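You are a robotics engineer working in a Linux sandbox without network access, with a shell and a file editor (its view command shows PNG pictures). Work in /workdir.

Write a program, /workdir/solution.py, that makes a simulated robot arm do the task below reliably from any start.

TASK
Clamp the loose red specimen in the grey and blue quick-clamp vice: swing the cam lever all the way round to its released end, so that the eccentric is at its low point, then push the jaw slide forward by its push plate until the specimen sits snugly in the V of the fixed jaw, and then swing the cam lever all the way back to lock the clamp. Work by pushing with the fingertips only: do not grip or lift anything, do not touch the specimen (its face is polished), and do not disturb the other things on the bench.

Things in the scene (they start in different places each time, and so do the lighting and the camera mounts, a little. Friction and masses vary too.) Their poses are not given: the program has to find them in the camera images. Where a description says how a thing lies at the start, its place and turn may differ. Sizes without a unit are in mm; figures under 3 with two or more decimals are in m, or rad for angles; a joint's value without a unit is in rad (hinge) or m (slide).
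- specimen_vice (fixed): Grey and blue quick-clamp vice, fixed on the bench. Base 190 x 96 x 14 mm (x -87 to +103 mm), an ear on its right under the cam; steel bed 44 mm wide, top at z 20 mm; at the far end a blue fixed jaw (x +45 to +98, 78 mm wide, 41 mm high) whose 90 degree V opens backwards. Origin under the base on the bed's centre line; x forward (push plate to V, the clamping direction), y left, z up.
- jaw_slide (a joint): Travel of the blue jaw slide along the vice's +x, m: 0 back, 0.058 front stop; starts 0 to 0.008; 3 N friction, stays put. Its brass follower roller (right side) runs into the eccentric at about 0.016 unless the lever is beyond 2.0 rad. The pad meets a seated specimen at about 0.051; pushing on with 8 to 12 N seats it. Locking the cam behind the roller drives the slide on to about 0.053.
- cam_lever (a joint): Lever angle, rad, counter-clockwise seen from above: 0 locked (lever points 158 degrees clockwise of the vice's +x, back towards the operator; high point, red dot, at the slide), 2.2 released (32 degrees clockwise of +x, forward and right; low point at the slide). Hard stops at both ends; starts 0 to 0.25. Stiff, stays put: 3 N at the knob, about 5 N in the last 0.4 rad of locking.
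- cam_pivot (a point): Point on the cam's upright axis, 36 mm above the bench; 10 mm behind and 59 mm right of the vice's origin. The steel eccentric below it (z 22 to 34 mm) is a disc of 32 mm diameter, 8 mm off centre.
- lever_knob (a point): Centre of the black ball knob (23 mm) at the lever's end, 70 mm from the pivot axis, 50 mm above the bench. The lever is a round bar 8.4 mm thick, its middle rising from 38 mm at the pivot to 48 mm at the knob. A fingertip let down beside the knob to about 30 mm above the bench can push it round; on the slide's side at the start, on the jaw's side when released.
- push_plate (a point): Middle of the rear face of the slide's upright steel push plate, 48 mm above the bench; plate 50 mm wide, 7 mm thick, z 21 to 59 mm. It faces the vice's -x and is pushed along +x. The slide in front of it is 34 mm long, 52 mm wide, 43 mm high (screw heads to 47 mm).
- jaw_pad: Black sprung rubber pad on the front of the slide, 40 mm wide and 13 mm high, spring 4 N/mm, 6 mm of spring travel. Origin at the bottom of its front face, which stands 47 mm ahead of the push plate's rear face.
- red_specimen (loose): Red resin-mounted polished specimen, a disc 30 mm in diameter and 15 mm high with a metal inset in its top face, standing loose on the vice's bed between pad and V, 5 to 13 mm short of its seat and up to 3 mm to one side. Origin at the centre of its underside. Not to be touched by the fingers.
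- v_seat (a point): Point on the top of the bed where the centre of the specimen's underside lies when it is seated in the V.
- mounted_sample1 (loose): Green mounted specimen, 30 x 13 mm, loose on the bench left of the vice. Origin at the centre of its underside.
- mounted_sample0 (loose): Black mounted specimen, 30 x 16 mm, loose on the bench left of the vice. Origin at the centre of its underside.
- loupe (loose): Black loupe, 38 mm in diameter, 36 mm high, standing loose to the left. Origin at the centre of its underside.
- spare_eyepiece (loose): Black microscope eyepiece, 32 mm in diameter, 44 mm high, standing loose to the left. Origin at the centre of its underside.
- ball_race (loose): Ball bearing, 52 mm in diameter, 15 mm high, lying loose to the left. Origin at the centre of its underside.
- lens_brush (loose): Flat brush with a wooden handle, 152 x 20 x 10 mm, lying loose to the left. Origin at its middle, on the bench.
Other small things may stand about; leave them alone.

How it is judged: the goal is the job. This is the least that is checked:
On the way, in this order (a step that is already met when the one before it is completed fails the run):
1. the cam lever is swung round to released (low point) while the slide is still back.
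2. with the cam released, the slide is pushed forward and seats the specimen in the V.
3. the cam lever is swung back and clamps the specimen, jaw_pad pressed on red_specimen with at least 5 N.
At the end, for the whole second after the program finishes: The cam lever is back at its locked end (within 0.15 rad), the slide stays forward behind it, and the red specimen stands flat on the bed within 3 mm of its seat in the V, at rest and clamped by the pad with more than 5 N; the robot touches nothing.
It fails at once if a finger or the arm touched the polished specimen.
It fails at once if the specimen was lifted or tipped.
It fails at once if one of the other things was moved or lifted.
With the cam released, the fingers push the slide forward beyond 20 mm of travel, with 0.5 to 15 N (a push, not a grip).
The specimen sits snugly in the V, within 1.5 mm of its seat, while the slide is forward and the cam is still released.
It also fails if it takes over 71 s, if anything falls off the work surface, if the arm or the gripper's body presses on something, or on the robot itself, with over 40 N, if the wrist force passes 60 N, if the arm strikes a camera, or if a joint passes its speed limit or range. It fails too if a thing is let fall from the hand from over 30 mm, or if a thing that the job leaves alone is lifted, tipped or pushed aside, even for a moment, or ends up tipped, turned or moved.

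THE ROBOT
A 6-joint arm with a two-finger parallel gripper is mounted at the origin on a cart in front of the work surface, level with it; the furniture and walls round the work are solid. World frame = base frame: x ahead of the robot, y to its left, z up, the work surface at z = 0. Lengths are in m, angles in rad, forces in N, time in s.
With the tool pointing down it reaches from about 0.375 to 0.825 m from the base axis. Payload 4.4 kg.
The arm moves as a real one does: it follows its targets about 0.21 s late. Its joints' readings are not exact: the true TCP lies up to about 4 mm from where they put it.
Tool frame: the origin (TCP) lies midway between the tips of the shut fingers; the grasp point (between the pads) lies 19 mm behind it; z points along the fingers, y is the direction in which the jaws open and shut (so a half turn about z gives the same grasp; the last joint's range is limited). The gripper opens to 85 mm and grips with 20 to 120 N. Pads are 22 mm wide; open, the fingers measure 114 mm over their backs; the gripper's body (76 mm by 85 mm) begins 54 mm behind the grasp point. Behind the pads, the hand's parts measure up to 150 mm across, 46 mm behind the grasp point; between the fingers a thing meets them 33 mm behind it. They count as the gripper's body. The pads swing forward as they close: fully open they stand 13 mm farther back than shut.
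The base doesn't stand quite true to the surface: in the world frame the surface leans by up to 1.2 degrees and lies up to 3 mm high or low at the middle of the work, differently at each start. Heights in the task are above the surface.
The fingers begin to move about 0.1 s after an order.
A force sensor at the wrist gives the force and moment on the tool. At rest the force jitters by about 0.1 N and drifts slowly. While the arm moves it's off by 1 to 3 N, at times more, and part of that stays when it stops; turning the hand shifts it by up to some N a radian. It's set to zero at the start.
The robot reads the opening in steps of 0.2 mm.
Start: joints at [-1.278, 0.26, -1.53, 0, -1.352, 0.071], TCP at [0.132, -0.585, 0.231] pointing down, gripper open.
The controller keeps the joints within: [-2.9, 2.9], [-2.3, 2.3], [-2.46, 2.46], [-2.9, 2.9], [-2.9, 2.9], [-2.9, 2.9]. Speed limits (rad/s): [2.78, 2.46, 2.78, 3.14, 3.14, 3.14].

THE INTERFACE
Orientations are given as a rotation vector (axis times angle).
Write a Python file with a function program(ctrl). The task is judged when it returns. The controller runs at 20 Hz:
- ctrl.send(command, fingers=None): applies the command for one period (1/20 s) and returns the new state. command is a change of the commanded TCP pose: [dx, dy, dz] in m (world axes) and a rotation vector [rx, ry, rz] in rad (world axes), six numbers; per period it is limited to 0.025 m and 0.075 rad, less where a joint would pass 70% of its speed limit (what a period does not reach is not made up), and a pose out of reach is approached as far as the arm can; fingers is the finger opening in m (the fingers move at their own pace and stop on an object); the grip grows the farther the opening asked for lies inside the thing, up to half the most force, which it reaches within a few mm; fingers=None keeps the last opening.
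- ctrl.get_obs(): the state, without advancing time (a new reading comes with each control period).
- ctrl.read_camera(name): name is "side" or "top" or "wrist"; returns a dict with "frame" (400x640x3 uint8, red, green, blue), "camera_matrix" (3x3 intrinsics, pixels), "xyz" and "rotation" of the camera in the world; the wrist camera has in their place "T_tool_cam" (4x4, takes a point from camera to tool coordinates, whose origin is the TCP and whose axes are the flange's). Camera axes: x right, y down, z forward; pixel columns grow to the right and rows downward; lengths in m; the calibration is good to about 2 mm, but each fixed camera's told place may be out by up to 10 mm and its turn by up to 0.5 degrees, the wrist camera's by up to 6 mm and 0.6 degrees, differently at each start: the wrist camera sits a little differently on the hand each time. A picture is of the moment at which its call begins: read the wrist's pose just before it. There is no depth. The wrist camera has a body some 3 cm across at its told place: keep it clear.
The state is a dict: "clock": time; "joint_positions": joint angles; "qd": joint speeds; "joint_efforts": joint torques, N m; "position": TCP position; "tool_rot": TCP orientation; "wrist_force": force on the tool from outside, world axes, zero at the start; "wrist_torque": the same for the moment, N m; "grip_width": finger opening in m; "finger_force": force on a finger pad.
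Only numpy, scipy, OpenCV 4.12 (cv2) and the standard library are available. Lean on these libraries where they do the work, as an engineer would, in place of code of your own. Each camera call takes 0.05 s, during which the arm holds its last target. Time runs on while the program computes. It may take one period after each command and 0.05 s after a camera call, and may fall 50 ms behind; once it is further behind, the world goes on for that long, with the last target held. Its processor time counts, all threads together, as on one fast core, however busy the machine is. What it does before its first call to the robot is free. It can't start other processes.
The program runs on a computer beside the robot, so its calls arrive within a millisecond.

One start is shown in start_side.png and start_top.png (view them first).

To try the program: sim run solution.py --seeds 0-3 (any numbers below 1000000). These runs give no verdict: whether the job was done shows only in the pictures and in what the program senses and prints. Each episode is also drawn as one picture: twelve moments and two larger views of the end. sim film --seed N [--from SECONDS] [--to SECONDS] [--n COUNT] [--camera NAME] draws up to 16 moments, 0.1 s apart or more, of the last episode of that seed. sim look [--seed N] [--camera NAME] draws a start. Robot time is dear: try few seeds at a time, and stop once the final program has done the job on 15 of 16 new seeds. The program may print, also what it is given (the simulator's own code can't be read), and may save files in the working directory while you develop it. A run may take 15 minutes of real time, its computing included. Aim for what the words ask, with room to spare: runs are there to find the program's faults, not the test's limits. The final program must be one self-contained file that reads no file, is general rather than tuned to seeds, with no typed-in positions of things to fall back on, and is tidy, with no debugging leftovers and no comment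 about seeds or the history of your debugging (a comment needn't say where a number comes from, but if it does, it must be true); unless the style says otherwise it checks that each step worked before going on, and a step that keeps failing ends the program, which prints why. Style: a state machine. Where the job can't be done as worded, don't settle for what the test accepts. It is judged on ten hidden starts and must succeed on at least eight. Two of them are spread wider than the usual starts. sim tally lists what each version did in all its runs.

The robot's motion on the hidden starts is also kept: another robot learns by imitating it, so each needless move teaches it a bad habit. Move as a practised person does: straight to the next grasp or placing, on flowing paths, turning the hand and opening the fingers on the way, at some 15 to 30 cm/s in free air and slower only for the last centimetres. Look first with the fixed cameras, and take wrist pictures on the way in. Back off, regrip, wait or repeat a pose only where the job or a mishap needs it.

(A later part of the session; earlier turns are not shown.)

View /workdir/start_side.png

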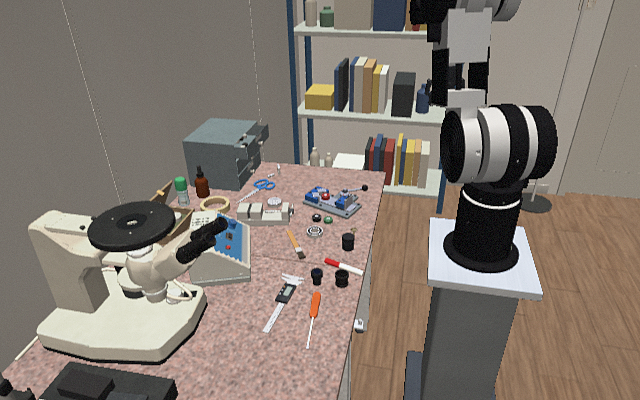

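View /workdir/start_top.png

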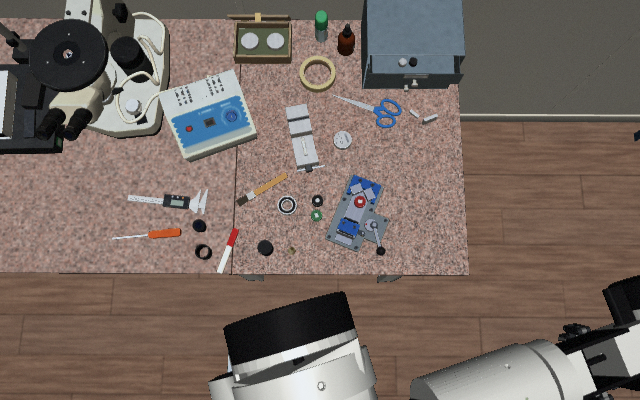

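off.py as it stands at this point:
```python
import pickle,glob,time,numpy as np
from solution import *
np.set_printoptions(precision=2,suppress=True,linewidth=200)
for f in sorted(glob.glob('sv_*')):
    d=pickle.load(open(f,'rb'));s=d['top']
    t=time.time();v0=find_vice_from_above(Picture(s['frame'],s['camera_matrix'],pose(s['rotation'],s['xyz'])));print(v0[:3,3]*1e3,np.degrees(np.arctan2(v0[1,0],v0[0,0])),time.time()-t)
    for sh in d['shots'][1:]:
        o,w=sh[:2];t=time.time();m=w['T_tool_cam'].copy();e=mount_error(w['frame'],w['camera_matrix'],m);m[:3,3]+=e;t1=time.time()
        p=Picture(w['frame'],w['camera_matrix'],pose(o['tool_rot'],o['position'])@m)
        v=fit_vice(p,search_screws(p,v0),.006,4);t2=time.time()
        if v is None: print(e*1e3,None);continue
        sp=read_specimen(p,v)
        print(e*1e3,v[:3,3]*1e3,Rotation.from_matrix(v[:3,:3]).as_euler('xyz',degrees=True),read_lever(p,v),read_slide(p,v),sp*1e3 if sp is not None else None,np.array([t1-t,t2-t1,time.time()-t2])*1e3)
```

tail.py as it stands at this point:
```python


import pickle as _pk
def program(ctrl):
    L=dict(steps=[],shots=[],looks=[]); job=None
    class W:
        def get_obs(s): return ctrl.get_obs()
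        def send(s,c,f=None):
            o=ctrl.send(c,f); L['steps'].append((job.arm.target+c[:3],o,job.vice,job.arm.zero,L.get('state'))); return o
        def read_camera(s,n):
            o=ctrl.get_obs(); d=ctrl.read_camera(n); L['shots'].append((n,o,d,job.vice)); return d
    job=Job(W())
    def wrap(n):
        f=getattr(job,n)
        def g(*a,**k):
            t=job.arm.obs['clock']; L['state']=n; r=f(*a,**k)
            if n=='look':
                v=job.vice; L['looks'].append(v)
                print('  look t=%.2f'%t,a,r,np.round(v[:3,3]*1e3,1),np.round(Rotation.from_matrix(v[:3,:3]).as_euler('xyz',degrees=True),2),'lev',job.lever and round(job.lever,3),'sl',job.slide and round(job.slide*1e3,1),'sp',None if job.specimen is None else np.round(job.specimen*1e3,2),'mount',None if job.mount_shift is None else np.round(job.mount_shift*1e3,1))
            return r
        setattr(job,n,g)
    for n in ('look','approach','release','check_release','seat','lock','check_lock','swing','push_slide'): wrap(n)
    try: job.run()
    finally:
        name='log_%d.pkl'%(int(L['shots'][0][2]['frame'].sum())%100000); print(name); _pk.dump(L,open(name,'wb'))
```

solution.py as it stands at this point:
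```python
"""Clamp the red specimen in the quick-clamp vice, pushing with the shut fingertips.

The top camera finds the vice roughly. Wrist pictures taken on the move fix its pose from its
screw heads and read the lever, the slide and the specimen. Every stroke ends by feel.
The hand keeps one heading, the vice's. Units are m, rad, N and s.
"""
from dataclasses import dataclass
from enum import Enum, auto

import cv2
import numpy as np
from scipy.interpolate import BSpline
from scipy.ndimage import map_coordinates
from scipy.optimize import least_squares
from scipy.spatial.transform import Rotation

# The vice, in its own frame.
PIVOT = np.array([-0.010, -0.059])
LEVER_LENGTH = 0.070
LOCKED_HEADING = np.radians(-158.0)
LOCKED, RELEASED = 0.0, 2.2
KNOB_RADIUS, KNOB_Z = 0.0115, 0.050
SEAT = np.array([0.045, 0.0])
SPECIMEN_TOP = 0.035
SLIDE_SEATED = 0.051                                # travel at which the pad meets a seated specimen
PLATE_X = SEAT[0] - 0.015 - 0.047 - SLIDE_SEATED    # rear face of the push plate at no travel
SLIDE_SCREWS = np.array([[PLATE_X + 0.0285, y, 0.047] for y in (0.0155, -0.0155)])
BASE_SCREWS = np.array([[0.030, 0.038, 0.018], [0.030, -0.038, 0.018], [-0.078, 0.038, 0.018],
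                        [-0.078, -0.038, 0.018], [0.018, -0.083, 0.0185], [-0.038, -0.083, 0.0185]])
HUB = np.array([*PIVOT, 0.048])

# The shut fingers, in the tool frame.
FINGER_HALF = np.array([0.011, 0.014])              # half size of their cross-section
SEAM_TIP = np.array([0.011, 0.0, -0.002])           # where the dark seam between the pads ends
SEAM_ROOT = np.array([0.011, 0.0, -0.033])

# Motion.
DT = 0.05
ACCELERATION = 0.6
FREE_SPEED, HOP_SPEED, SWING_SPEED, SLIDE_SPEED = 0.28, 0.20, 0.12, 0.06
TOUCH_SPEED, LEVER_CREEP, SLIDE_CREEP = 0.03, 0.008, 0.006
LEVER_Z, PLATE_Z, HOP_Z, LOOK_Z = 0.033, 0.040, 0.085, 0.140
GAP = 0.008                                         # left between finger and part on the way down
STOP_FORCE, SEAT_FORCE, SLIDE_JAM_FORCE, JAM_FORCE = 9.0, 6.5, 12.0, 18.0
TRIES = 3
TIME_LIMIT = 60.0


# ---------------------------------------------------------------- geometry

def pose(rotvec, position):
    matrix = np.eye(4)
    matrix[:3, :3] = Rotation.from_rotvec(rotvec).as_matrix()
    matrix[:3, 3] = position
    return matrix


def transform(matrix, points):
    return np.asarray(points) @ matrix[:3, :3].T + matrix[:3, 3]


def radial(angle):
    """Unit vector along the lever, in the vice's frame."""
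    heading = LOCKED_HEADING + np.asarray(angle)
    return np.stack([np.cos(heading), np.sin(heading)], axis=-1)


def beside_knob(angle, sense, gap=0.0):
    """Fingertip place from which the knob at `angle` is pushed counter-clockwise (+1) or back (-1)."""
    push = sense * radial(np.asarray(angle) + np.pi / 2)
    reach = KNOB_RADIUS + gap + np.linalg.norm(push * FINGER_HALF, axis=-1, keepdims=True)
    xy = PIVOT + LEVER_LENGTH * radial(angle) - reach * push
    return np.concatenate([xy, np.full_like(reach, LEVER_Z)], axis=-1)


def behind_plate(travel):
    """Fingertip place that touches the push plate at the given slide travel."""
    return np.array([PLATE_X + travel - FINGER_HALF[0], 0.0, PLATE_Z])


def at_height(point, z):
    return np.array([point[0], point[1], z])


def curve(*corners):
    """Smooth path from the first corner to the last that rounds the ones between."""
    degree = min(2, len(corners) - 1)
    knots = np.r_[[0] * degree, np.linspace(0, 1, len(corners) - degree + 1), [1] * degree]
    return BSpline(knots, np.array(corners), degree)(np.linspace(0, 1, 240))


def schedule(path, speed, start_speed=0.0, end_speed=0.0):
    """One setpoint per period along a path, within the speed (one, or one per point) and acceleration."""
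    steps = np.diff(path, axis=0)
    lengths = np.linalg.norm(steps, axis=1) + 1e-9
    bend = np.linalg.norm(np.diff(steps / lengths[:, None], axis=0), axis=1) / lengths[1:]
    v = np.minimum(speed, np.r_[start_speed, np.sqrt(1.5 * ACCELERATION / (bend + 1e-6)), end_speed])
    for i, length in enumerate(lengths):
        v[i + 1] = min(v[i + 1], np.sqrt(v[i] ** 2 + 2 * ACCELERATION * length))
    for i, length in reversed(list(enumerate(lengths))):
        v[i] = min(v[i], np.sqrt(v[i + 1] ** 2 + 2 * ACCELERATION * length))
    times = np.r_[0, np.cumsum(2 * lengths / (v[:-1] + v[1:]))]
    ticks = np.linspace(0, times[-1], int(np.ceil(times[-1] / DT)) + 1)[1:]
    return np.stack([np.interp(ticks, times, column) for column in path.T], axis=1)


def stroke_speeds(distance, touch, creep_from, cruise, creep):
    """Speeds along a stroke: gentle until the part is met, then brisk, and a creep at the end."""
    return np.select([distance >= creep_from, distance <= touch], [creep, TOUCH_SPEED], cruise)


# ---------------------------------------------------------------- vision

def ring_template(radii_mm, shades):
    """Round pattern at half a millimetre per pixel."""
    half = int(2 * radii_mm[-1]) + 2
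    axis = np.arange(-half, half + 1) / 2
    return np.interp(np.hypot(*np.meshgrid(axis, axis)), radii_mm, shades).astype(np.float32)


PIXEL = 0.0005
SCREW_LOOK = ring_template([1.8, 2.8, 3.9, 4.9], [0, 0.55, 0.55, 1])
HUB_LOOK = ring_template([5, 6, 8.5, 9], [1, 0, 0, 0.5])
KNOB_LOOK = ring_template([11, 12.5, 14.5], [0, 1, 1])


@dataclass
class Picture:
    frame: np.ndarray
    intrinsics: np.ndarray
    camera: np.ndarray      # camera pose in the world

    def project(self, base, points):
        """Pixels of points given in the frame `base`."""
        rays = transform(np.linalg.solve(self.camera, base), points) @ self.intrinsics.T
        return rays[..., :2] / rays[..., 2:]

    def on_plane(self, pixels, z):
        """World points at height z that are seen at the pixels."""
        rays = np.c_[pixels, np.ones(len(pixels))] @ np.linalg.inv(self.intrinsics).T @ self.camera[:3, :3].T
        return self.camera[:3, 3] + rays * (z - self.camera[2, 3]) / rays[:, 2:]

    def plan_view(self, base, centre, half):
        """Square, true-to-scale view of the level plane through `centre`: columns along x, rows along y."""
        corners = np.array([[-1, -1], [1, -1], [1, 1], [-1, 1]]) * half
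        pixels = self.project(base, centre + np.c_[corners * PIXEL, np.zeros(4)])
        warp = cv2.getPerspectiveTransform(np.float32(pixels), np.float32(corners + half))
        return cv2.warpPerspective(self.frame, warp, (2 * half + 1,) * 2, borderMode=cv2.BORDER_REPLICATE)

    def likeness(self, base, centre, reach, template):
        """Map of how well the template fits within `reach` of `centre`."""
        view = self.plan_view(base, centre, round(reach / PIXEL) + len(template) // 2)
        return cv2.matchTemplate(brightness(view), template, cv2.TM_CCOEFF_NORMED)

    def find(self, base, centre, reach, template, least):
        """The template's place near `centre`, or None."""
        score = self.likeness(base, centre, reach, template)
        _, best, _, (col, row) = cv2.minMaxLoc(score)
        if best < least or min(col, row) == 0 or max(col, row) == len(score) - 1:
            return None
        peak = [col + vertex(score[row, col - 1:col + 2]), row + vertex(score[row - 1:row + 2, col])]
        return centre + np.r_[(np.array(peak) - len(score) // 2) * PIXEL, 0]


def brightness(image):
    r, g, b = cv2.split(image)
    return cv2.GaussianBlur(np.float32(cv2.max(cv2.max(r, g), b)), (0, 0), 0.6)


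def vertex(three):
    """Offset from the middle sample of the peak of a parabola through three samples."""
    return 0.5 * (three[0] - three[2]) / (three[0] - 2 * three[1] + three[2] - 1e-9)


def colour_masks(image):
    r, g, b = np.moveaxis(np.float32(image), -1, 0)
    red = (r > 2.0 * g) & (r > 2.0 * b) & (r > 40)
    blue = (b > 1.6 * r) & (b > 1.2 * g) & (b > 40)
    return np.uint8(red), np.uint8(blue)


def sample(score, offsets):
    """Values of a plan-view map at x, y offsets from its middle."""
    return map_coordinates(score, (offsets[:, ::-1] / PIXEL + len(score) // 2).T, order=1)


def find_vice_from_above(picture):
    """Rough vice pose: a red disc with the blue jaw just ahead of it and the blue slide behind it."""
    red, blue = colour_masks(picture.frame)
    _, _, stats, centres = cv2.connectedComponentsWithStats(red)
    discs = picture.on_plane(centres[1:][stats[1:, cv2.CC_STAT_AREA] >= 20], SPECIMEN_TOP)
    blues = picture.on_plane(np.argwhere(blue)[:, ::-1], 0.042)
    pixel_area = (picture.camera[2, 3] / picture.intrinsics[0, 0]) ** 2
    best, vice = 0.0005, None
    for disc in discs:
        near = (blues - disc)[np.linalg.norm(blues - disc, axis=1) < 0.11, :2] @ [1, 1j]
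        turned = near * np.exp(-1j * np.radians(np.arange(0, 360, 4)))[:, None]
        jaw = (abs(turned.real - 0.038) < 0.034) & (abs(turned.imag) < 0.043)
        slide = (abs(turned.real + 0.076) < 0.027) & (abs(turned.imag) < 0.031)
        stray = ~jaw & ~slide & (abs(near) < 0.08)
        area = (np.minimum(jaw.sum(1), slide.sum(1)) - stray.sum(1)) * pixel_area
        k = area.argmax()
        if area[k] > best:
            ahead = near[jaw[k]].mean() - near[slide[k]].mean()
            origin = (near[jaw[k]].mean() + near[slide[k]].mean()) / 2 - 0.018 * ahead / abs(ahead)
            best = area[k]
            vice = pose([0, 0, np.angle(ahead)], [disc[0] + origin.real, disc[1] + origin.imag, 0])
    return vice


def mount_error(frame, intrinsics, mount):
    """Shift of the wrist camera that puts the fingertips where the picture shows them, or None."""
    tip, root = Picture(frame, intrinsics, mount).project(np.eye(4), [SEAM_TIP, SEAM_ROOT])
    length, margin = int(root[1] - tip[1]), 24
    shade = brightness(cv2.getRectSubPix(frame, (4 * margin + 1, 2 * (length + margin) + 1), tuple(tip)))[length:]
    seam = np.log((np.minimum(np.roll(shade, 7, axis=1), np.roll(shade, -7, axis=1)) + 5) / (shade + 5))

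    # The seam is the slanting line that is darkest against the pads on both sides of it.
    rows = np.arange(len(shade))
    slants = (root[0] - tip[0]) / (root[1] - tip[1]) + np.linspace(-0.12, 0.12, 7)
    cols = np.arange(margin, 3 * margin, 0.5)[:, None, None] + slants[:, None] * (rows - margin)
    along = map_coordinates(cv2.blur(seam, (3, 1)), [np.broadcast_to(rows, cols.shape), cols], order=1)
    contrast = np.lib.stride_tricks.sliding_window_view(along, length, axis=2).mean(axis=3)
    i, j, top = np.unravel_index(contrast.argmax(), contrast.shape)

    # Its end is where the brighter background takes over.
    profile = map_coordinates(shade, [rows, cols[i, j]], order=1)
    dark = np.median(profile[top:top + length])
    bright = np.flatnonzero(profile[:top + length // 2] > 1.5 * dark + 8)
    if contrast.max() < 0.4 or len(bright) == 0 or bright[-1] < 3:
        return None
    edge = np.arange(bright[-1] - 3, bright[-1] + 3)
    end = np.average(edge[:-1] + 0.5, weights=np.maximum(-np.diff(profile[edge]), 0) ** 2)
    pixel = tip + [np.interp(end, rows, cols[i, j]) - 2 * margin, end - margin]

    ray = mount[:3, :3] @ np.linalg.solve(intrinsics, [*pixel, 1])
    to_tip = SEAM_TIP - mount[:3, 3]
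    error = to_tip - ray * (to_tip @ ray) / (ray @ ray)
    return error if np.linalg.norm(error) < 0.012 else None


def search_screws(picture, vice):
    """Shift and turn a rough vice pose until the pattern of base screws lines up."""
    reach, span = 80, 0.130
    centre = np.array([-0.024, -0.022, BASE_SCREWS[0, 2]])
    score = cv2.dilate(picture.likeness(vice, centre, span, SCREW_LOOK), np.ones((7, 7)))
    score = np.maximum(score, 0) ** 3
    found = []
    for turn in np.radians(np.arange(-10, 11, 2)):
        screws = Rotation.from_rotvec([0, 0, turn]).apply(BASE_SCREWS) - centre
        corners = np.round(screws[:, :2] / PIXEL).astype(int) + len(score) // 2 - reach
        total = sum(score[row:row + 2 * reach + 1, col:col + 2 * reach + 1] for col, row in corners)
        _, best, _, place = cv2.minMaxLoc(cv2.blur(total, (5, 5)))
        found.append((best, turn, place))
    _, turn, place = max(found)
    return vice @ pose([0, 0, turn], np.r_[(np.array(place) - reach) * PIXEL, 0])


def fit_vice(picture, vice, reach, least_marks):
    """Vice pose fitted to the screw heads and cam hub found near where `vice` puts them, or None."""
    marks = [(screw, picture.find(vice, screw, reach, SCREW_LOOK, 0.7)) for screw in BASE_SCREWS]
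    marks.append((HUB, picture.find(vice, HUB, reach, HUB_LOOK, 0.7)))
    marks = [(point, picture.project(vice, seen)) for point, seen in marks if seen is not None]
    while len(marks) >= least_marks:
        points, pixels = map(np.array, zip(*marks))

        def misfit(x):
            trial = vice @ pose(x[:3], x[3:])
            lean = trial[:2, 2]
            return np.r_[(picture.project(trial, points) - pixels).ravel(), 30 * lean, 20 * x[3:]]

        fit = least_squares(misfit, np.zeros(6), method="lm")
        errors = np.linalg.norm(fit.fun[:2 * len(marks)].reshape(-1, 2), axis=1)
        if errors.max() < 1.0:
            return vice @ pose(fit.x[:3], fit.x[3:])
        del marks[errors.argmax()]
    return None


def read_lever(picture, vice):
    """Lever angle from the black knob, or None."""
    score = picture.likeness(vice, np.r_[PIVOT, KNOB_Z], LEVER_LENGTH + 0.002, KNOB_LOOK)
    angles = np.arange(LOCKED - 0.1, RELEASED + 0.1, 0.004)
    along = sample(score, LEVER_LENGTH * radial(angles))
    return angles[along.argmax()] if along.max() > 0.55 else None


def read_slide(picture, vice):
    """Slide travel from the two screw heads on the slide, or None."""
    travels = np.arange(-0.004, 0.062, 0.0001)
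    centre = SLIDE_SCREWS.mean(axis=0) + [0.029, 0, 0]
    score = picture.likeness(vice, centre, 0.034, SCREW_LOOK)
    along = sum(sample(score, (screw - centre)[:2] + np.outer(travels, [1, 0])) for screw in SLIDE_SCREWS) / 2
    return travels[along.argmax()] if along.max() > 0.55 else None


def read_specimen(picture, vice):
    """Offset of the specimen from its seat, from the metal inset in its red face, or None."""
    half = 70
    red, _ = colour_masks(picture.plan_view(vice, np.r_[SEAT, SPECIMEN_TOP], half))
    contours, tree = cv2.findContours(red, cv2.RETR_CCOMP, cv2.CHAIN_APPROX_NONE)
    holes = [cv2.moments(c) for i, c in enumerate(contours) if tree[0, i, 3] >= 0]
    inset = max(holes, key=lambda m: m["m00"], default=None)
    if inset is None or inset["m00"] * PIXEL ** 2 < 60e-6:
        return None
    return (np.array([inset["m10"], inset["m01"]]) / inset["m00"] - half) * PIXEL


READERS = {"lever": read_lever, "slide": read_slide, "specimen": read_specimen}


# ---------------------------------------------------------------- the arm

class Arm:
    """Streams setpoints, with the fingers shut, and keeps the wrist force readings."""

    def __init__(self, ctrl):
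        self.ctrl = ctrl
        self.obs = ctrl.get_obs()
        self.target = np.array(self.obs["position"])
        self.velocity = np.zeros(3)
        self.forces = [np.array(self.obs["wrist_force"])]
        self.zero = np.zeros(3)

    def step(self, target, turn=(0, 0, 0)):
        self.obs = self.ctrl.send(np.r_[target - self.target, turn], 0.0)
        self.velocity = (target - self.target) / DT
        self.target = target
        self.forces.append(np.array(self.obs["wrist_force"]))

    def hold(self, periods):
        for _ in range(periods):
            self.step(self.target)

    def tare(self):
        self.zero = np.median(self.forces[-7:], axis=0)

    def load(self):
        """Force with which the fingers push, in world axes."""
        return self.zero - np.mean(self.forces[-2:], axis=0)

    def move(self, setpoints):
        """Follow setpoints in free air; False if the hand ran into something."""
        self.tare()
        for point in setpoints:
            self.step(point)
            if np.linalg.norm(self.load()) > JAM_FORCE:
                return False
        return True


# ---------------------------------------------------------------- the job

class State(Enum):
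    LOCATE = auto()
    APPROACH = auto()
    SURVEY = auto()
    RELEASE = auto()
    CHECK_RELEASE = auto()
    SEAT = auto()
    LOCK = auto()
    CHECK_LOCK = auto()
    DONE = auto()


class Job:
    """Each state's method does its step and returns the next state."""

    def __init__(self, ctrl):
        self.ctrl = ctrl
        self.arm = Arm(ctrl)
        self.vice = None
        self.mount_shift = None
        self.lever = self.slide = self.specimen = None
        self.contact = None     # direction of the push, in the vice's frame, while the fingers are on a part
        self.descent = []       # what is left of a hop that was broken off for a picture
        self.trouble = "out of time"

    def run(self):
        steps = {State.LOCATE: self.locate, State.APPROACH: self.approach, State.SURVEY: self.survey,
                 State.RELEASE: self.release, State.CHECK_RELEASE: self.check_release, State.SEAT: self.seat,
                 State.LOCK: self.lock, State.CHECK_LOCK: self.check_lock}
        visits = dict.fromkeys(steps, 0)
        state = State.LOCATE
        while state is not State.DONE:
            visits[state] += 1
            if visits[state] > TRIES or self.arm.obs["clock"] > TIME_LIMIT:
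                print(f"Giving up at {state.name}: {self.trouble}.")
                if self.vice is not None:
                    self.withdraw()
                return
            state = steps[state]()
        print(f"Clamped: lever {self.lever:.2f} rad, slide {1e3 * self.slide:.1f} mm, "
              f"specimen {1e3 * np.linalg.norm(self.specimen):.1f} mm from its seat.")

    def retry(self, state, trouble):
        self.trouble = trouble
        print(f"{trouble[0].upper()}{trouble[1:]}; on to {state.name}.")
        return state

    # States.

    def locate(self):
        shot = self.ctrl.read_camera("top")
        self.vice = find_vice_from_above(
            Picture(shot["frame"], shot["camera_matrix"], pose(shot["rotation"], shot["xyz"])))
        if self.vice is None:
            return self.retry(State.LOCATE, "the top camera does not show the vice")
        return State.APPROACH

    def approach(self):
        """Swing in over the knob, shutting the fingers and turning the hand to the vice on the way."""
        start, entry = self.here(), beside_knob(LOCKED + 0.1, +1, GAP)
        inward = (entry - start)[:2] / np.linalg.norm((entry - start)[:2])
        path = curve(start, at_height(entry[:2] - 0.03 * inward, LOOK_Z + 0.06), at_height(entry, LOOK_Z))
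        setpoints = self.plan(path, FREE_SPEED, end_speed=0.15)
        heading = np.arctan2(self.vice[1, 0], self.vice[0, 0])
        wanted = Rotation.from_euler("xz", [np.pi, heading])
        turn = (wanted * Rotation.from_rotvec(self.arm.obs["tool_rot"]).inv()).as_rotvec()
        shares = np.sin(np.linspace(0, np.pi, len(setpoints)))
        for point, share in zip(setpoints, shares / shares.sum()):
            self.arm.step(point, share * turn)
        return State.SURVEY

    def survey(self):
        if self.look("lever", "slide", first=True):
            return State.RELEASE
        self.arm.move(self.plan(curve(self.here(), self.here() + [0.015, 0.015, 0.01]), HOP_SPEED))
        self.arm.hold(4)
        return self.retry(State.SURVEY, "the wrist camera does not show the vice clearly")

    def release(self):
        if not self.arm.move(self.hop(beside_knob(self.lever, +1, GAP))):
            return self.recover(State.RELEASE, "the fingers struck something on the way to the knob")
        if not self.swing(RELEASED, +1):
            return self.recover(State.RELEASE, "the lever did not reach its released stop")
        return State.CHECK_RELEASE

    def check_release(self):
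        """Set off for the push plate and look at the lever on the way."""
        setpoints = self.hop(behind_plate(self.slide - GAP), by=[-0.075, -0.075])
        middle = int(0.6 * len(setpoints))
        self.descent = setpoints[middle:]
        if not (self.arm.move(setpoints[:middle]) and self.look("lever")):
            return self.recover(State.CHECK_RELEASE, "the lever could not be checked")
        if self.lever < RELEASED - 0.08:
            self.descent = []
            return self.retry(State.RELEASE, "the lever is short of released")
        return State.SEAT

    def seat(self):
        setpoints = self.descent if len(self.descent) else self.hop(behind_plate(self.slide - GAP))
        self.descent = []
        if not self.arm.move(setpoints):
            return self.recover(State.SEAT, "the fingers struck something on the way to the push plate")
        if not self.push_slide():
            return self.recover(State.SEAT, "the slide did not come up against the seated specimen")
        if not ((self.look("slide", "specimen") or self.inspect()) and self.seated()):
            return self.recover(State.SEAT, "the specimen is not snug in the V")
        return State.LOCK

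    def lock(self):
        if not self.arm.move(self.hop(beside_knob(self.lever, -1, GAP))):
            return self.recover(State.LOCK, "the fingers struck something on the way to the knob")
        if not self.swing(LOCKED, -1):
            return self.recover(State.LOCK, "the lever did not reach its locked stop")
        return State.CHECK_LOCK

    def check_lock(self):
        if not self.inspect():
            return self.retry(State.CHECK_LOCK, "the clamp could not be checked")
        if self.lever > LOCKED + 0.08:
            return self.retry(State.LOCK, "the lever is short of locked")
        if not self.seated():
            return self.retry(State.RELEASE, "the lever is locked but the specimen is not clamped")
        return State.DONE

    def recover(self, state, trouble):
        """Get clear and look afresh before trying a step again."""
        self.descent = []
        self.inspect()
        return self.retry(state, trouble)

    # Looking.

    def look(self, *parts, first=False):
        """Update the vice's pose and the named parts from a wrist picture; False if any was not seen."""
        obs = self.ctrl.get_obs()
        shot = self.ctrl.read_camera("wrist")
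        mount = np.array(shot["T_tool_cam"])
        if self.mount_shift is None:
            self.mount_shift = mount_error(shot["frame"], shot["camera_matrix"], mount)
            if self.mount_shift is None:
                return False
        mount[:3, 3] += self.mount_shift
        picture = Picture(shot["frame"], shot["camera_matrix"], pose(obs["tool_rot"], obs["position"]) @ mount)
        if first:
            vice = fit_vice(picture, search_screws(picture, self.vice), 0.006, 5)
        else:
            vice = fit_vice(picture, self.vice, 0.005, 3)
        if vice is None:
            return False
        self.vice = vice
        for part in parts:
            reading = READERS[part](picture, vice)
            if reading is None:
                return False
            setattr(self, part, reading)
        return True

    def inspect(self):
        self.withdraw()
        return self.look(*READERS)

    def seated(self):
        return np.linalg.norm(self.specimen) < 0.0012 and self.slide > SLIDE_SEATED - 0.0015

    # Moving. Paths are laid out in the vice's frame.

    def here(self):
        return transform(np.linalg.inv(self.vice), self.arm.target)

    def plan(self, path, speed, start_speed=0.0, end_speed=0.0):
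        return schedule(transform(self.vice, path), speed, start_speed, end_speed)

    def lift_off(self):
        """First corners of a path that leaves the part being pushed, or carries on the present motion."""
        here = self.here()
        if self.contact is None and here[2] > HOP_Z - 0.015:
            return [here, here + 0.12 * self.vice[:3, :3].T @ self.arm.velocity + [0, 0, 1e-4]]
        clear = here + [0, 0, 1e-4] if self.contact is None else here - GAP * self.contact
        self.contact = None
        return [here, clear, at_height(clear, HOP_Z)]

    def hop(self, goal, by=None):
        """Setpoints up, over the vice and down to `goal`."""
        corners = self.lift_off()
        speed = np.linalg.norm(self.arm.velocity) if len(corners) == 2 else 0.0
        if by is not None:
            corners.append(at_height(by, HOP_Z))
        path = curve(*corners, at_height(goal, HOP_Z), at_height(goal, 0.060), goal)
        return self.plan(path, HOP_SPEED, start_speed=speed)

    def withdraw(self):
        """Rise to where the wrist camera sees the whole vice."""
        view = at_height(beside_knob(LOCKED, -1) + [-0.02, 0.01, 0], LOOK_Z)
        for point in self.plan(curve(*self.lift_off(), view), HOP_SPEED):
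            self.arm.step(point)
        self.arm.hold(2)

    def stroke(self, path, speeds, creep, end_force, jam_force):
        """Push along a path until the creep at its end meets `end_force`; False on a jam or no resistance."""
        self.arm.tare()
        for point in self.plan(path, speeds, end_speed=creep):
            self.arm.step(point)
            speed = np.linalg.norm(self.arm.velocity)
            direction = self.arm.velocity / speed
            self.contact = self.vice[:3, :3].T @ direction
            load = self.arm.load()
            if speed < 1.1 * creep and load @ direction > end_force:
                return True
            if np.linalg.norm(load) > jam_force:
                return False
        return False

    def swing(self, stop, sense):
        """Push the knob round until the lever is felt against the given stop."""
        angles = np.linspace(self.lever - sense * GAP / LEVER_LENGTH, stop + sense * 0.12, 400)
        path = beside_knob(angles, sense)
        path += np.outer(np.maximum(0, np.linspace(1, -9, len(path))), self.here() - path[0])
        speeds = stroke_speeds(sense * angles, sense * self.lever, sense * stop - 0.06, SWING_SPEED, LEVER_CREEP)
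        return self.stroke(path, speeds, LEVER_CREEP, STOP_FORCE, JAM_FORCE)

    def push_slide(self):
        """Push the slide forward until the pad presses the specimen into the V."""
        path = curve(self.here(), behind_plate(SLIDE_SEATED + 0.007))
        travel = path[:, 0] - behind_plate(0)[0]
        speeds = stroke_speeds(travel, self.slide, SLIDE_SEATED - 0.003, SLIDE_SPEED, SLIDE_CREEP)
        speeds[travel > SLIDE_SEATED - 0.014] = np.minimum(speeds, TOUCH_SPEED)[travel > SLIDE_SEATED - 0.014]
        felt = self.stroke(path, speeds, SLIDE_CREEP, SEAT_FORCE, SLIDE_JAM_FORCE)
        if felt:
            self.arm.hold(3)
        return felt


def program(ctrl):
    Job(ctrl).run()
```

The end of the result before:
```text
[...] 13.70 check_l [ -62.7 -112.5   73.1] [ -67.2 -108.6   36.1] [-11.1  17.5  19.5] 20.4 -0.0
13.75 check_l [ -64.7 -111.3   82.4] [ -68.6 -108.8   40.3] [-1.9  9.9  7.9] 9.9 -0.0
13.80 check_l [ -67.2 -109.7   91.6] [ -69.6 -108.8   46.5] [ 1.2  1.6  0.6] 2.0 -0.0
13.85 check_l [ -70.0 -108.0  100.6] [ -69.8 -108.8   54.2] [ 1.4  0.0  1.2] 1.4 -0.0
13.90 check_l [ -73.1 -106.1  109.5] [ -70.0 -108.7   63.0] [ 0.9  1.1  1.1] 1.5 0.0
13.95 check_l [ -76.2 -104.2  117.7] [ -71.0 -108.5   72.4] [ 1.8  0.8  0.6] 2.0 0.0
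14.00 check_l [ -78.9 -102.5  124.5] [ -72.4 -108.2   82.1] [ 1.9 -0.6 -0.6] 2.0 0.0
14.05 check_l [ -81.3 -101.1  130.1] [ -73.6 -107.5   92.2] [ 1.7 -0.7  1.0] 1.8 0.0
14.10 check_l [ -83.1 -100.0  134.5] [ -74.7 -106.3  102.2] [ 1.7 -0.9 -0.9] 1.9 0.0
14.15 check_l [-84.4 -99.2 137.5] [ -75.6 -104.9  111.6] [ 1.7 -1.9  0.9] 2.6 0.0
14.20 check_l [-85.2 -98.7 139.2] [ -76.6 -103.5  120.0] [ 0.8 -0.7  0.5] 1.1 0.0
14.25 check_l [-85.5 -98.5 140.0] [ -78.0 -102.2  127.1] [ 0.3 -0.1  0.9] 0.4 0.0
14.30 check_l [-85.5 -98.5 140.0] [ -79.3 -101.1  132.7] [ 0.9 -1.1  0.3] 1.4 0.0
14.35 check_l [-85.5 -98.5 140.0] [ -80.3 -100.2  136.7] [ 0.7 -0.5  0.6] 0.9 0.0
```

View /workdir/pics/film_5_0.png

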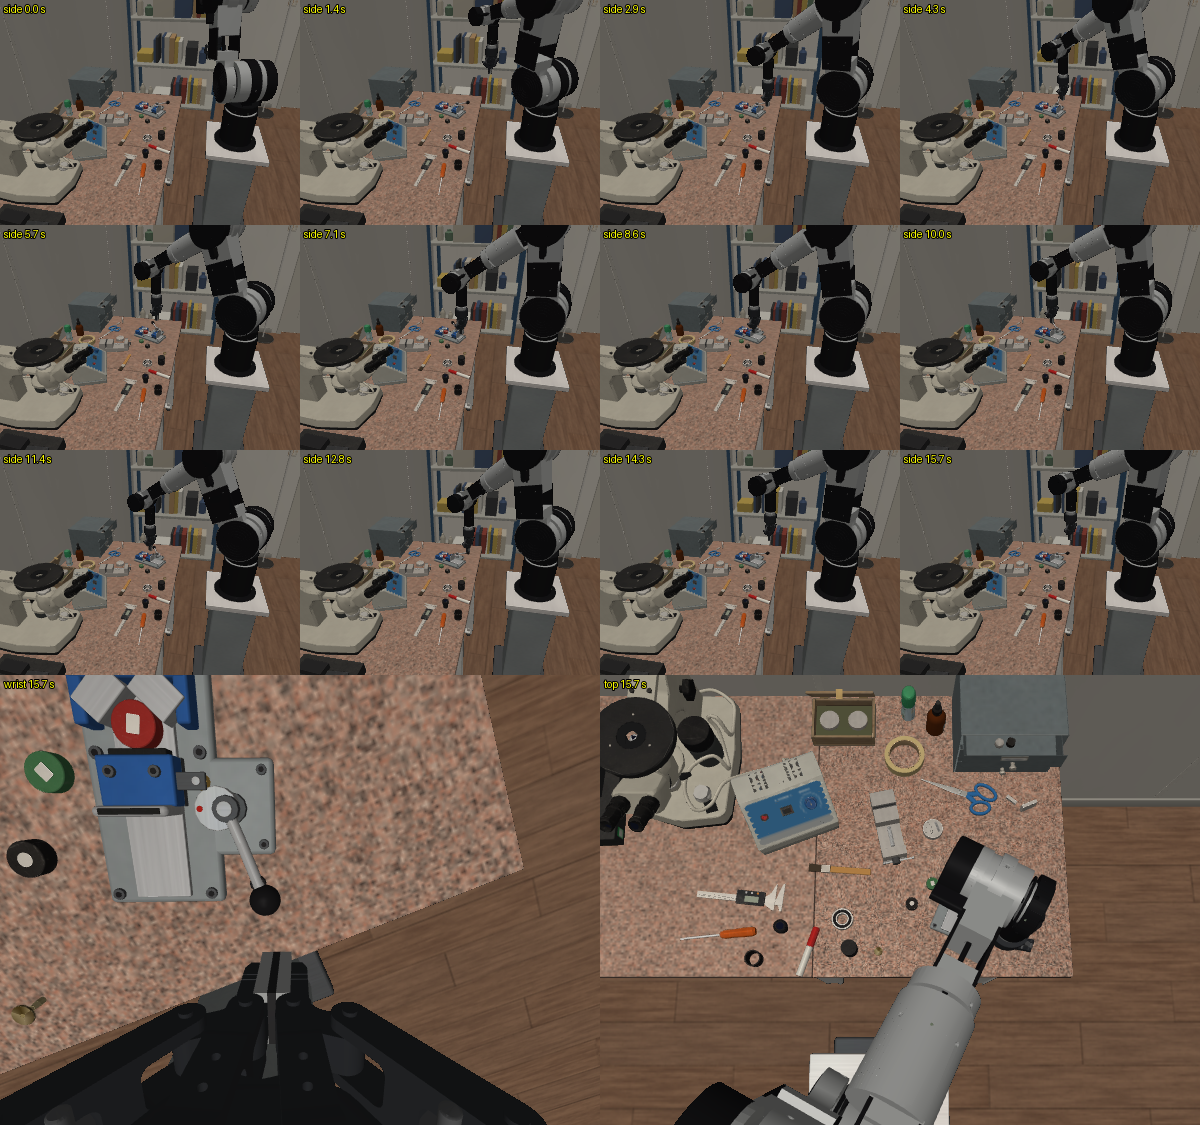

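```bash
cd /workdir; python3 - <<'E'
s=open('solution.py').read()
def rep(a,b):
    global s
    assert s.count(a)==1,(s.count(a),a)
    s=s.replace(a,b)
def between(a,b,new):
    global s
    i=s.index(a);j=s.index(b,i);s=s[:i]+new+s[j:]
between("SEAM_TIP = ","\n# Motion","""SEAM_TIP = np.array([0.011, 0.0, -0.002])           # the two ends of the dark seam between the pads
SEAM_ROOT = np.array([0.011, 0.0, -0.0375])
""")
between("    # Its end is where","def search_screws",'''    # At its root the pads' grey sides give way to their brightly lit tops.
    flanks = sum(map_coordinates(shade, [rows, cols[i, j] + side], order=1) for side in (-5.5, 5.5))
    rise = np.diff(flanks)
    first = top + length // 2
    k = first + rise[first:top + length + 8].argmax()
    if contrast.max() < 0.4 or k == len(rise) - 1 or rise[k] < 0.1 * flanks[first]:
        return None
    row = k + 0.5 + vertex(rise[k - 1:k + 2])
    pixel = tip + [np.interp(row, rows, cols[i, j]) - 2 * margin, row - margin]

    ray = mount[:3, :3] @ np.linalg.solve(intrinsics, [*pixel, 1])
    to_root = SEAM_ROOT - mount[:3, 3]
    error = to_root - ray * (to_root @ ray) / (ray @ ray)
    return error if np.linalg.norm(error) < 0.012 else None


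''')
rep("puts the fingertips where","puts the finger pads where")
rep("PLATE_X + 0.0285","PLATE_X + 0.029")
between("# Motion.","\n\n# ------",'''# Motion.
DT = 0.05
ACCELERATION = 0.6
FREE_SPEED, HOP_SPEED, SWING_SPEED, SLIDE_SPEED = 0.28, 0.20, 0.12, 0.06
TOUCH_SPEED, LEVER_CREEP, SLIDE_CREEP = 0.03, 0.008, 0.006
LEVER_Z, PLATE_Z, HOP_Z, LOOK_Z = 0.033, 0.040, 0.082, 0.140
GAP = 0.010                                         # between finger and part on the way down or up
BEHIND_HUB = (-0.075, -0.075)                       # the hop to the push plate bends round this point
VIEW = np.array([-0.070, -0.120, 0.120])            # from here the wrist camera sees all the moving parts

# Forces and limits.
STOP_FORCE = 9.0                                    # on the knob: the lever is against a stop
SEAT_RISE = 3.2                                     # over the slide's friction; the arm's lag doubles it
SLIDE_JAM_FORCE, JAM_FORCE = 12.0, 20.0
LEVER_TOLERANCE, SEAT_TOLERANCE = 0.08, 0.0012
TRIES = 3
TIME_LIMIT = 60.0
''')
between("def stroke_speeds","# ------","")
between("class Arm:","def program",'''class Arm:
    """Streams setpoints, with the fingers shut, and keeps the wrist force readings."""

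    def __init__(self, ctrl):
        self.ctrl = ctrl
        self.obs = ctrl.get_obs()
        self.target = np.array(self.obs["position"])
        self.velocity = np.zeros(3)
        self.forces = [np.array(self.obs["wrist_force"])]
        self.zero = np.zeros(3)

    def step(self, target, turn=(0, 0, 0)):
        self.obs = self.ctrl.send(np.r_[target - self.target, turn], 0.0)
        self.velocity = (target - self.target) / DT
        self.target = target
        self.forces.append(np.array(self.obs["wrist_force"]))

    def hold(self, periods):
        for _ in range(periods):
            self.step(self.target)

    def tare(self):
        """Zero the force reading; the fingers must be in free air."""
        self.zero = np.median(self.forces[-7:], axis=0)

    def load(self):
        """Force with which the fingers push, in world axes."""
        return self.zero - np.mean(self.forces[-2:], axis=0)

    def move(self, setpoints):
        """Follow setpoints; False if the hand, once it was free, ran into something."""
        free = False
        for point in setpoints:
            self.step(point)
            force = np.linalg.norm(self.load())
            free = free or force < JAM_FORCE / 4
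            if free and force > JAM_FORCE:
                return False
        return True


# ---------------------------------------------------------------- the job

class State(Enum):
    LOCATE = auto()
    APPROACH = auto()
    SURVEY = auto()
    RELEASE = auto()
    CHECK_RELEASE = auto()
    SEAT = auto()
    LOCK = auto()
    INSPECT = auto()
    DONE = auto()


class Job:
    """Each state's method does its step and returns the next state."""

    def __init__(self, ctrl):
        self.ctrl = ctrl
        self.arm = Arm(ctrl)
        self.vice = None
        self.mount_shift = None
        self.lever = self.slide = self.specimen = None
        self.pressed = False    # the specimen has been felt to seat
        self.contact = None     # direction of the push, in the vice's frame, while the fingers are on a part
        self.descent = None     # what is left of the hop to the push plate after the picture on the way
        self.trouble = None

    def run(self):
        steps = {State.LOCATE: self.locate, State.APPROACH: self.approach, State.SURVEY: self.survey,
                 State.RELEASE: self.release, State.CHECK_RELEASE: self.check_release, State.SEAT: self.seat,
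                 State.LOCK: self.lock, State.INSPECT: self.inspect}
        tries_left = dict.fromkeys(steps, TRIES) | {State.INSPECT: 2 * TRIES}
        state = State.LOCATE
        while state is not State.DONE:
            if tries_left[state] == 0 or self.arm.obs["clock"] > TIME_LIMIT:
                print(f"Giving up at {state.name}: {self.trouble if tries_left[state] == 0 else 'out of time'}.")
                if self.contact is not None:
                    self.withdraw()
                return
            tries_left[state] -= 1
            state = steps[state]()
        print(f"Clamped: lever at {self.lever:.2f} rad, slide at {1e3 * self.slide:.1f} mm, "
              f"specimen {1e3 * np.linalg.norm(self.specimen):.1f} mm from its seat.")

    def mishap(self, trouble, state=State.INSPECT):
        self.trouble = trouble
        print(f"Mishap: {trouble}.")
        return state

    # States.

    def locate(self):
        shot = self.ctrl.read_camera("top")
        self.vice = find_vice_from_above(
            Picture(shot["frame"], shot["camera_matrix"], pose(shot["rotation"], shot["xyz"])))
        if self.vice is None:
            return self.mishap("the top camera does not show the vice", State.LOCATE)
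        return State.APPROACH

    def approach(self):
        """Swing in over the knob, shutting the fingers and turning the hand to the vice on the way."""
        entry = beside_knob(LOCKED + 0.1, +1, GAP)
        path = curve(self.here(), at_height(entry, LOOK_Z + 0.07), at_height(entry, LOOK_Z))
        setpoints = self.plan(path, FREE_SPEED, end_speed=0.15)
        heading = np.arctan2(self.vice[1, 0], self.vice[0, 0])
        wanted = Rotation.from_euler("xz", [np.pi, heading])
        turn = (wanted * Rotation.from_rotvec(self.arm.obs["tool_rot"]).inv()).as_rotvec()
        shares = np.sin(np.linspace(0, np.pi, len(setpoints)))
        for point, share in zip(setpoints, shares / shares.sum()):
            self.arm.step(point, share * turn)
        self.arm.tare()
        return State.SURVEY

    def survey(self):
        if self.look("lever", "slide", search=True):
            return State.RELEASE
        self.change_view()
        return self.mishap("the wrist camera does not show the vice clearly", State.SURVEY)

    def release(self):
        if not self.arm.move(self.hop(beside_knob(self.lever, +1, GAP))):
            return self.mishap("the fingers struck something on the way to the knob")
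        if not self.swing(RELEASED, +1):
            return self.mishap("the lever was not felt to reach its released stop")
        return State.CHECK_RELEASE

    def check_release(self):
        """Set off for the push plate and look at the lever on the way."""
        setpoints = self.hop(behind_plate(self.slide - GAP), by=BEHIND_HUB)
        ascent, descent = np.split(setpoints, [int(0.62 * len(setpoints))])
        if not self.arm.move(ascent):
            return self.mishap("the fingers struck something on the way to the push plate")
        if not self.look("lever"):
            return self.mishap("the lever could not be seen")
        if not self.released():
            return self.mishap("the lever is short of released", State.RELEASE)
        self.descent = descent
        return State.SEAT

    def seat(self):
        setpoints = self.hop(behind_plate(self.slide - GAP)) if self.descent is None else self.descent
        self.descent = None
        if not self.arm.move(setpoints):
            return self.mishap("the fingers struck something on the way to the push plate")
        self.pressed = self.push_slide()
        if not self.pressed:
            return self.mishap("the slide was not felt to come up against the seated specimen")
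        if not self.look("slide", "specimen"):
            return self.mishap("the specimen could not be seen")
        if not self.seated():
            return self.mishap("the specimen is not snug in the V")
        return State.LOCK

    def lock(self):
        if not self.arm.move(self.hop(beside_knob(self.lever, -1, GAP))):
            return self.mishap("the fingers struck something on the way to the knob")
        if not self.swing(LOCKED, -1):
            return self.mishap("the lever was not felt to reach its locked stop")
        return State.INSPECT

    def inspect(self):
        """Rise clear, look at all the parts and choose what is still to be done."""
        if self.contact is not None or self.here()[2] < VIEW[2] - 0.01:
            self.withdraw()
        if not self.look("lever", "slide", "specimen"):
            self.change_view()
            return self.mishap("the wrist camera does not show the vice's parts clearly")
        if not self.seated():
            self.trouble = self.trouble or "the specimen is not clamped in the V"
            return State.SEAT if self.released() else State.RELEASE
        if self.lever > LOCKED + LEVER_TOLERANCE:
            self.trouble = self.trouble or "the lever is short of locked"
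            return State.LOCK
        return State.DONE

    # Looking.

    def look(self, *parts, search=False):
        """Update the vice's pose and the named parts from a wrist picture; False if any was not seen."""
        obs = self.ctrl.get_obs()
        shot = self.ctrl.read_camera("wrist")
        mount = np.array(shot["T_tool_cam"])
        if search:
            self.mount_shift = mount_error(shot["frame"], shot["camera_matrix"], mount)
            if self.mount_shift is None:
                return False
        mount[:3, 3] += self.mount_shift
        picture = Picture(shot["frame"], shot["camera_matrix"], pose(obs["tool_rot"], obs["position"]) @ mount)
        if search:
            vice = fit_vice(picture, search_screws(picture, self.vice), np.zeros(2), 5)
        else:
            vice = fit_vice(picture, self.vice, self.vice[:2, 2], 3)
        if vice is None:
            return False
        self.vice = vice
        for part in parts:
            reading = READERS[part](picture, vice)
            if reading is None:
                return False
            setattr(self, part, reading)
        return True

    def released(self):
        return self.lever > RELEASED - LEVER_TOLERANCE

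    def seated(self):
        return (self.pressed and np.linalg.norm(self.specimen) < SEAT_TOLERANCE
                and self.slide > SLIDE_SEATED - SEAT_TOLERANCE)

    # Moving. Paths are laid out in the vice's frame.

    def here(self):
        return transform(np.linalg.inv(self.vice), self.arm.target)

    def plan(self, path, speed, start_speed=0.0, end_speed=0.0):
        return schedule(transform(self.vice, path), speed, start_speed, end_speed)

    def path_to(self, *corners):
        """Setpoints through the corners, first backing off the part being pushed and rising clear."""
        here = self.here()
        velocity = self.arm.velocity @ self.vice[:3, :3]
        if self.contact is not None:
            clear = here - 1.2 * GAP * self.contact
            lead, speed = [here - 0.5 * GAP * self.contact, clear, at_height(clear, HOP_Z)], 0.0
        elif here[2] < HOP_Z - 0.01:
            lead, speed = [at_height(here, HOP_Z)], 0.0
        else:
            speed = np.linalg.norm(velocity)
            lead = [here + 2 * DT * velocity] if speed > TOUCH_SPEED else []
        self.contact = None
        return self.plan(curve(here, *lead, *corners), HOP_SPEED, start_speed=speed)

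    def hop(self, goal, by=None):
        """Setpoints over the vice and straight down to `goal`."""
        detour = [] if by is None else [at_height(by, HOP_Z)]
        return self.path_to(*detour, at_height(goal, HOP_Z), at_height(goal, 0.055), goal)

    def withdraw(self):
        self.arm.move(self.path_to(VIEW))
        self.arm.hold(2)

    def change_view(self):
        self.arm.move(self.plan(curve(self.here(), self.here() + [0.0, 0.02, 0.015]), HOP_SPEED))
        self.arm.hold(4)

    def stroke(self, path, speeds):
        """Push along a path; yields the force along it, and whether the closing creep has begun."""
        self.arm.tare()
        for point in self.plan(path, speeds, end_speed=speeds[-1]):
            self.arm.step(point)
            speed = np.linalg.norm(self.arm.velocity)
            direction = self.arm.velocity / speed
            self.contact = direction @ self.vice[:3, :3]
            if np.linalg.norm(self.arm.load()) > JAM_FORCE:
                return
            yield self.arm.load() @ direction, speed < 1.1 * speeds[-1]

    def swing(self, stop, sense):
        """Push the knob round; True when the lever is felt against the given stop."""
        angles = np.linspace(self.lever - sense * GAP / LEVER_LENGTH, stop + sense * 0.12, 400)
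        path = beside_knob(angles, sense)
        path += np.outer(np.maximum(0, np.linspace(1, -5, len(path))), self.here() - path[0])
        speeds = np.select([sense * (stop - angles) < 0.06, sense * (angles - self.lever) < 0],
                           [LEVER_CREEP, 1.5 * TOUCH_SPEED], SWING_SPEED)
        return any(creeping and force > STOP_FORCE for force, creeping in self.stroke(path, speeds))

    def push_slide(self):
        """Push the slide forward; True when the pad is felt to press the specimen into the V."""
        path = curve(self.here(), behind_plate(SLIDE_SEATED + 0.007))
        travel = path[:, 0] - behind_plate(0)[0]
        gentle = (travel < self.slide) | (travel > SLIDE_SEATED - 0.014)
        speeds = np.select([travel > SLIDE_SEATED - 0.004, gentle], [SLIDE_CREEP, TOUCH_SPEED], SLIDE_SPEED)
        sliding = []
        for force, creeping in self.stroke(path, speeds):
            if force > SLIDE_JAM_FORCE:
                break
            if not creeping:
                sliding.append(force)
            elif force > max(np.median(sliding[-8:] or [0.0]), 2.0) + SEAT_RISE + 3.0 * (len(sliding) < 15):
                self.arm.hold(3)
                return True
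        return False


''')
rep('''def fit_vice(picture, vice, reach, least_marks):
    """Vice pose fitted to the screw heads and cam hub found near where `vice` puts them, or None."""
''','''def fit_vice(picture, vice, lean, least_marks):
    """Vice pose fitted to the screw heads and cam hub found near where `vice` puts them, or None.

    `lean` is the expected tilt, as the level part of the vice's upright axis.
    """
    reach = 0.006
''')
rep('''            lean = trial[:2, 2]
            return np.r_[(picture.project(trial, points) - pixels).ravel(), 30 * lean, 20 * x[3:]]''','''            return np.r_[(picture.project(trial, points) - pixels).ravel(), 40 * (trial[:2, 2] - lean), 20 * x[3:]]''')
# the seating threshold: sliding friction as felt, or as stated when the push is too short to feel it
between("        sliding = []\n","def program",'''        sliding = []
        for force, creeping in self.stroke(path, speeds):
            if not creeping:
                sliding.append(force)
            friction = np.median(sliding[-8:]) if len(sliding) > 16 else SLIDE_FRICTION
            if creeping and force > friction + SEAT_RISE:
                self.arm.hold(3)
                return True
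            if force > SLIDE_JAM_FORCE:
                break
        return False


''')
rep("PLATE_X = SEAT","SLIDE_FRICTION = 3.0\nPLATE_X = SEAT")
open('solution.py','w').write(s)
E
sed -i "s/'check_lock'/'inspect'/" tail.py; sed -i 's/v0),.006,4)/v0),np.zeros(2),4)/' off.py; OMP_NUM_THREADS=1 python3 off.py
```

```text
[ 510.63 -197.88    0.  ] -22.788854625266637 0.023295164108276367
[ 4.27 -3.16  2.42] [ 507.18 -193.35    3.5 ] [  0.91   0.13 -22.4 ] 0.1320000000000002 0.005999999999999983 [-6.17  2.97] [ 9.36 47.38 12.78]
[ 4.27 -3.16  2.42] [ 506.74 -194.09    3.67] [  1.31   0.58 -22.34] 0.1280000000000002 0.005999999999999983 [-6.08  3.18] [ 7.67 37.18 12.43]
[ 4.28 -3.16  2.42] [ 507.26 -195.55    3.15] [  0.41  -0.28 -22.48] 0.1320000000000002 0.005999999999999983 [-5.28  4.33] [ 7.93 36.59 10.73]
[ 4.28 -3.16  2.42] [ 506.72 -194.08    2.1 ] [  0.84   0.28 -22.39] 0.1360000000000002 0.005499999999999984 [-5.93  2.31] [ 7.71 36.82 10.88]
[ 4.28 -3.16  2.42] None
[ 4.28 -3.16  2.42] [ 505.28 -194.14    2.24] [  0.58   0.32 -22.36] None 0.005999999999999983 [-5.83  1.99] [ 7.66 38.56 10.65]
[ 451.01 -231.01    0.  ] 7.733262430187323 0.012092113494873047
[2.89 2.91 2.27] [ 458.57 -244.37    1.68] [0.3  0.62 7.12] 0.14800000000000021 0.0064999999999999815 [-9.98  0.  ] [ 7.82 36.75 11.36]
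[2.9  2.91 2.27] [ 458.5  -244.82    1.44] [0.31 0.81 7.  ] 0.15600000000000022 0.005999999999999983 [-9.91  0.2 ] [ 7.58 42.09 11.54]
[2.89 2.91 2.27] [ 459.08 -244.49    1.67] [0.22 0.23 6.87] 0.14800000000000021 0.005999999999999983 [-9.2   0.76] [ 7.77 37.17 11.07]
[2.9  2.91 2.27] [ 458.41 -244.63    1.02] [0.4  0.86 7.01] 0.15600000000000022 0.005999999999999983 None [ 7.88 39.76 11.09]
[2.91 2.91 2.28] None
[2.9  2.91 2.27] [ 458.85 -245.03    0.95] [0.18 0.38 7.11] None 0.0064999999999999815 [-9.63 -1.02] [ 8.11 39.91 12.07]
```

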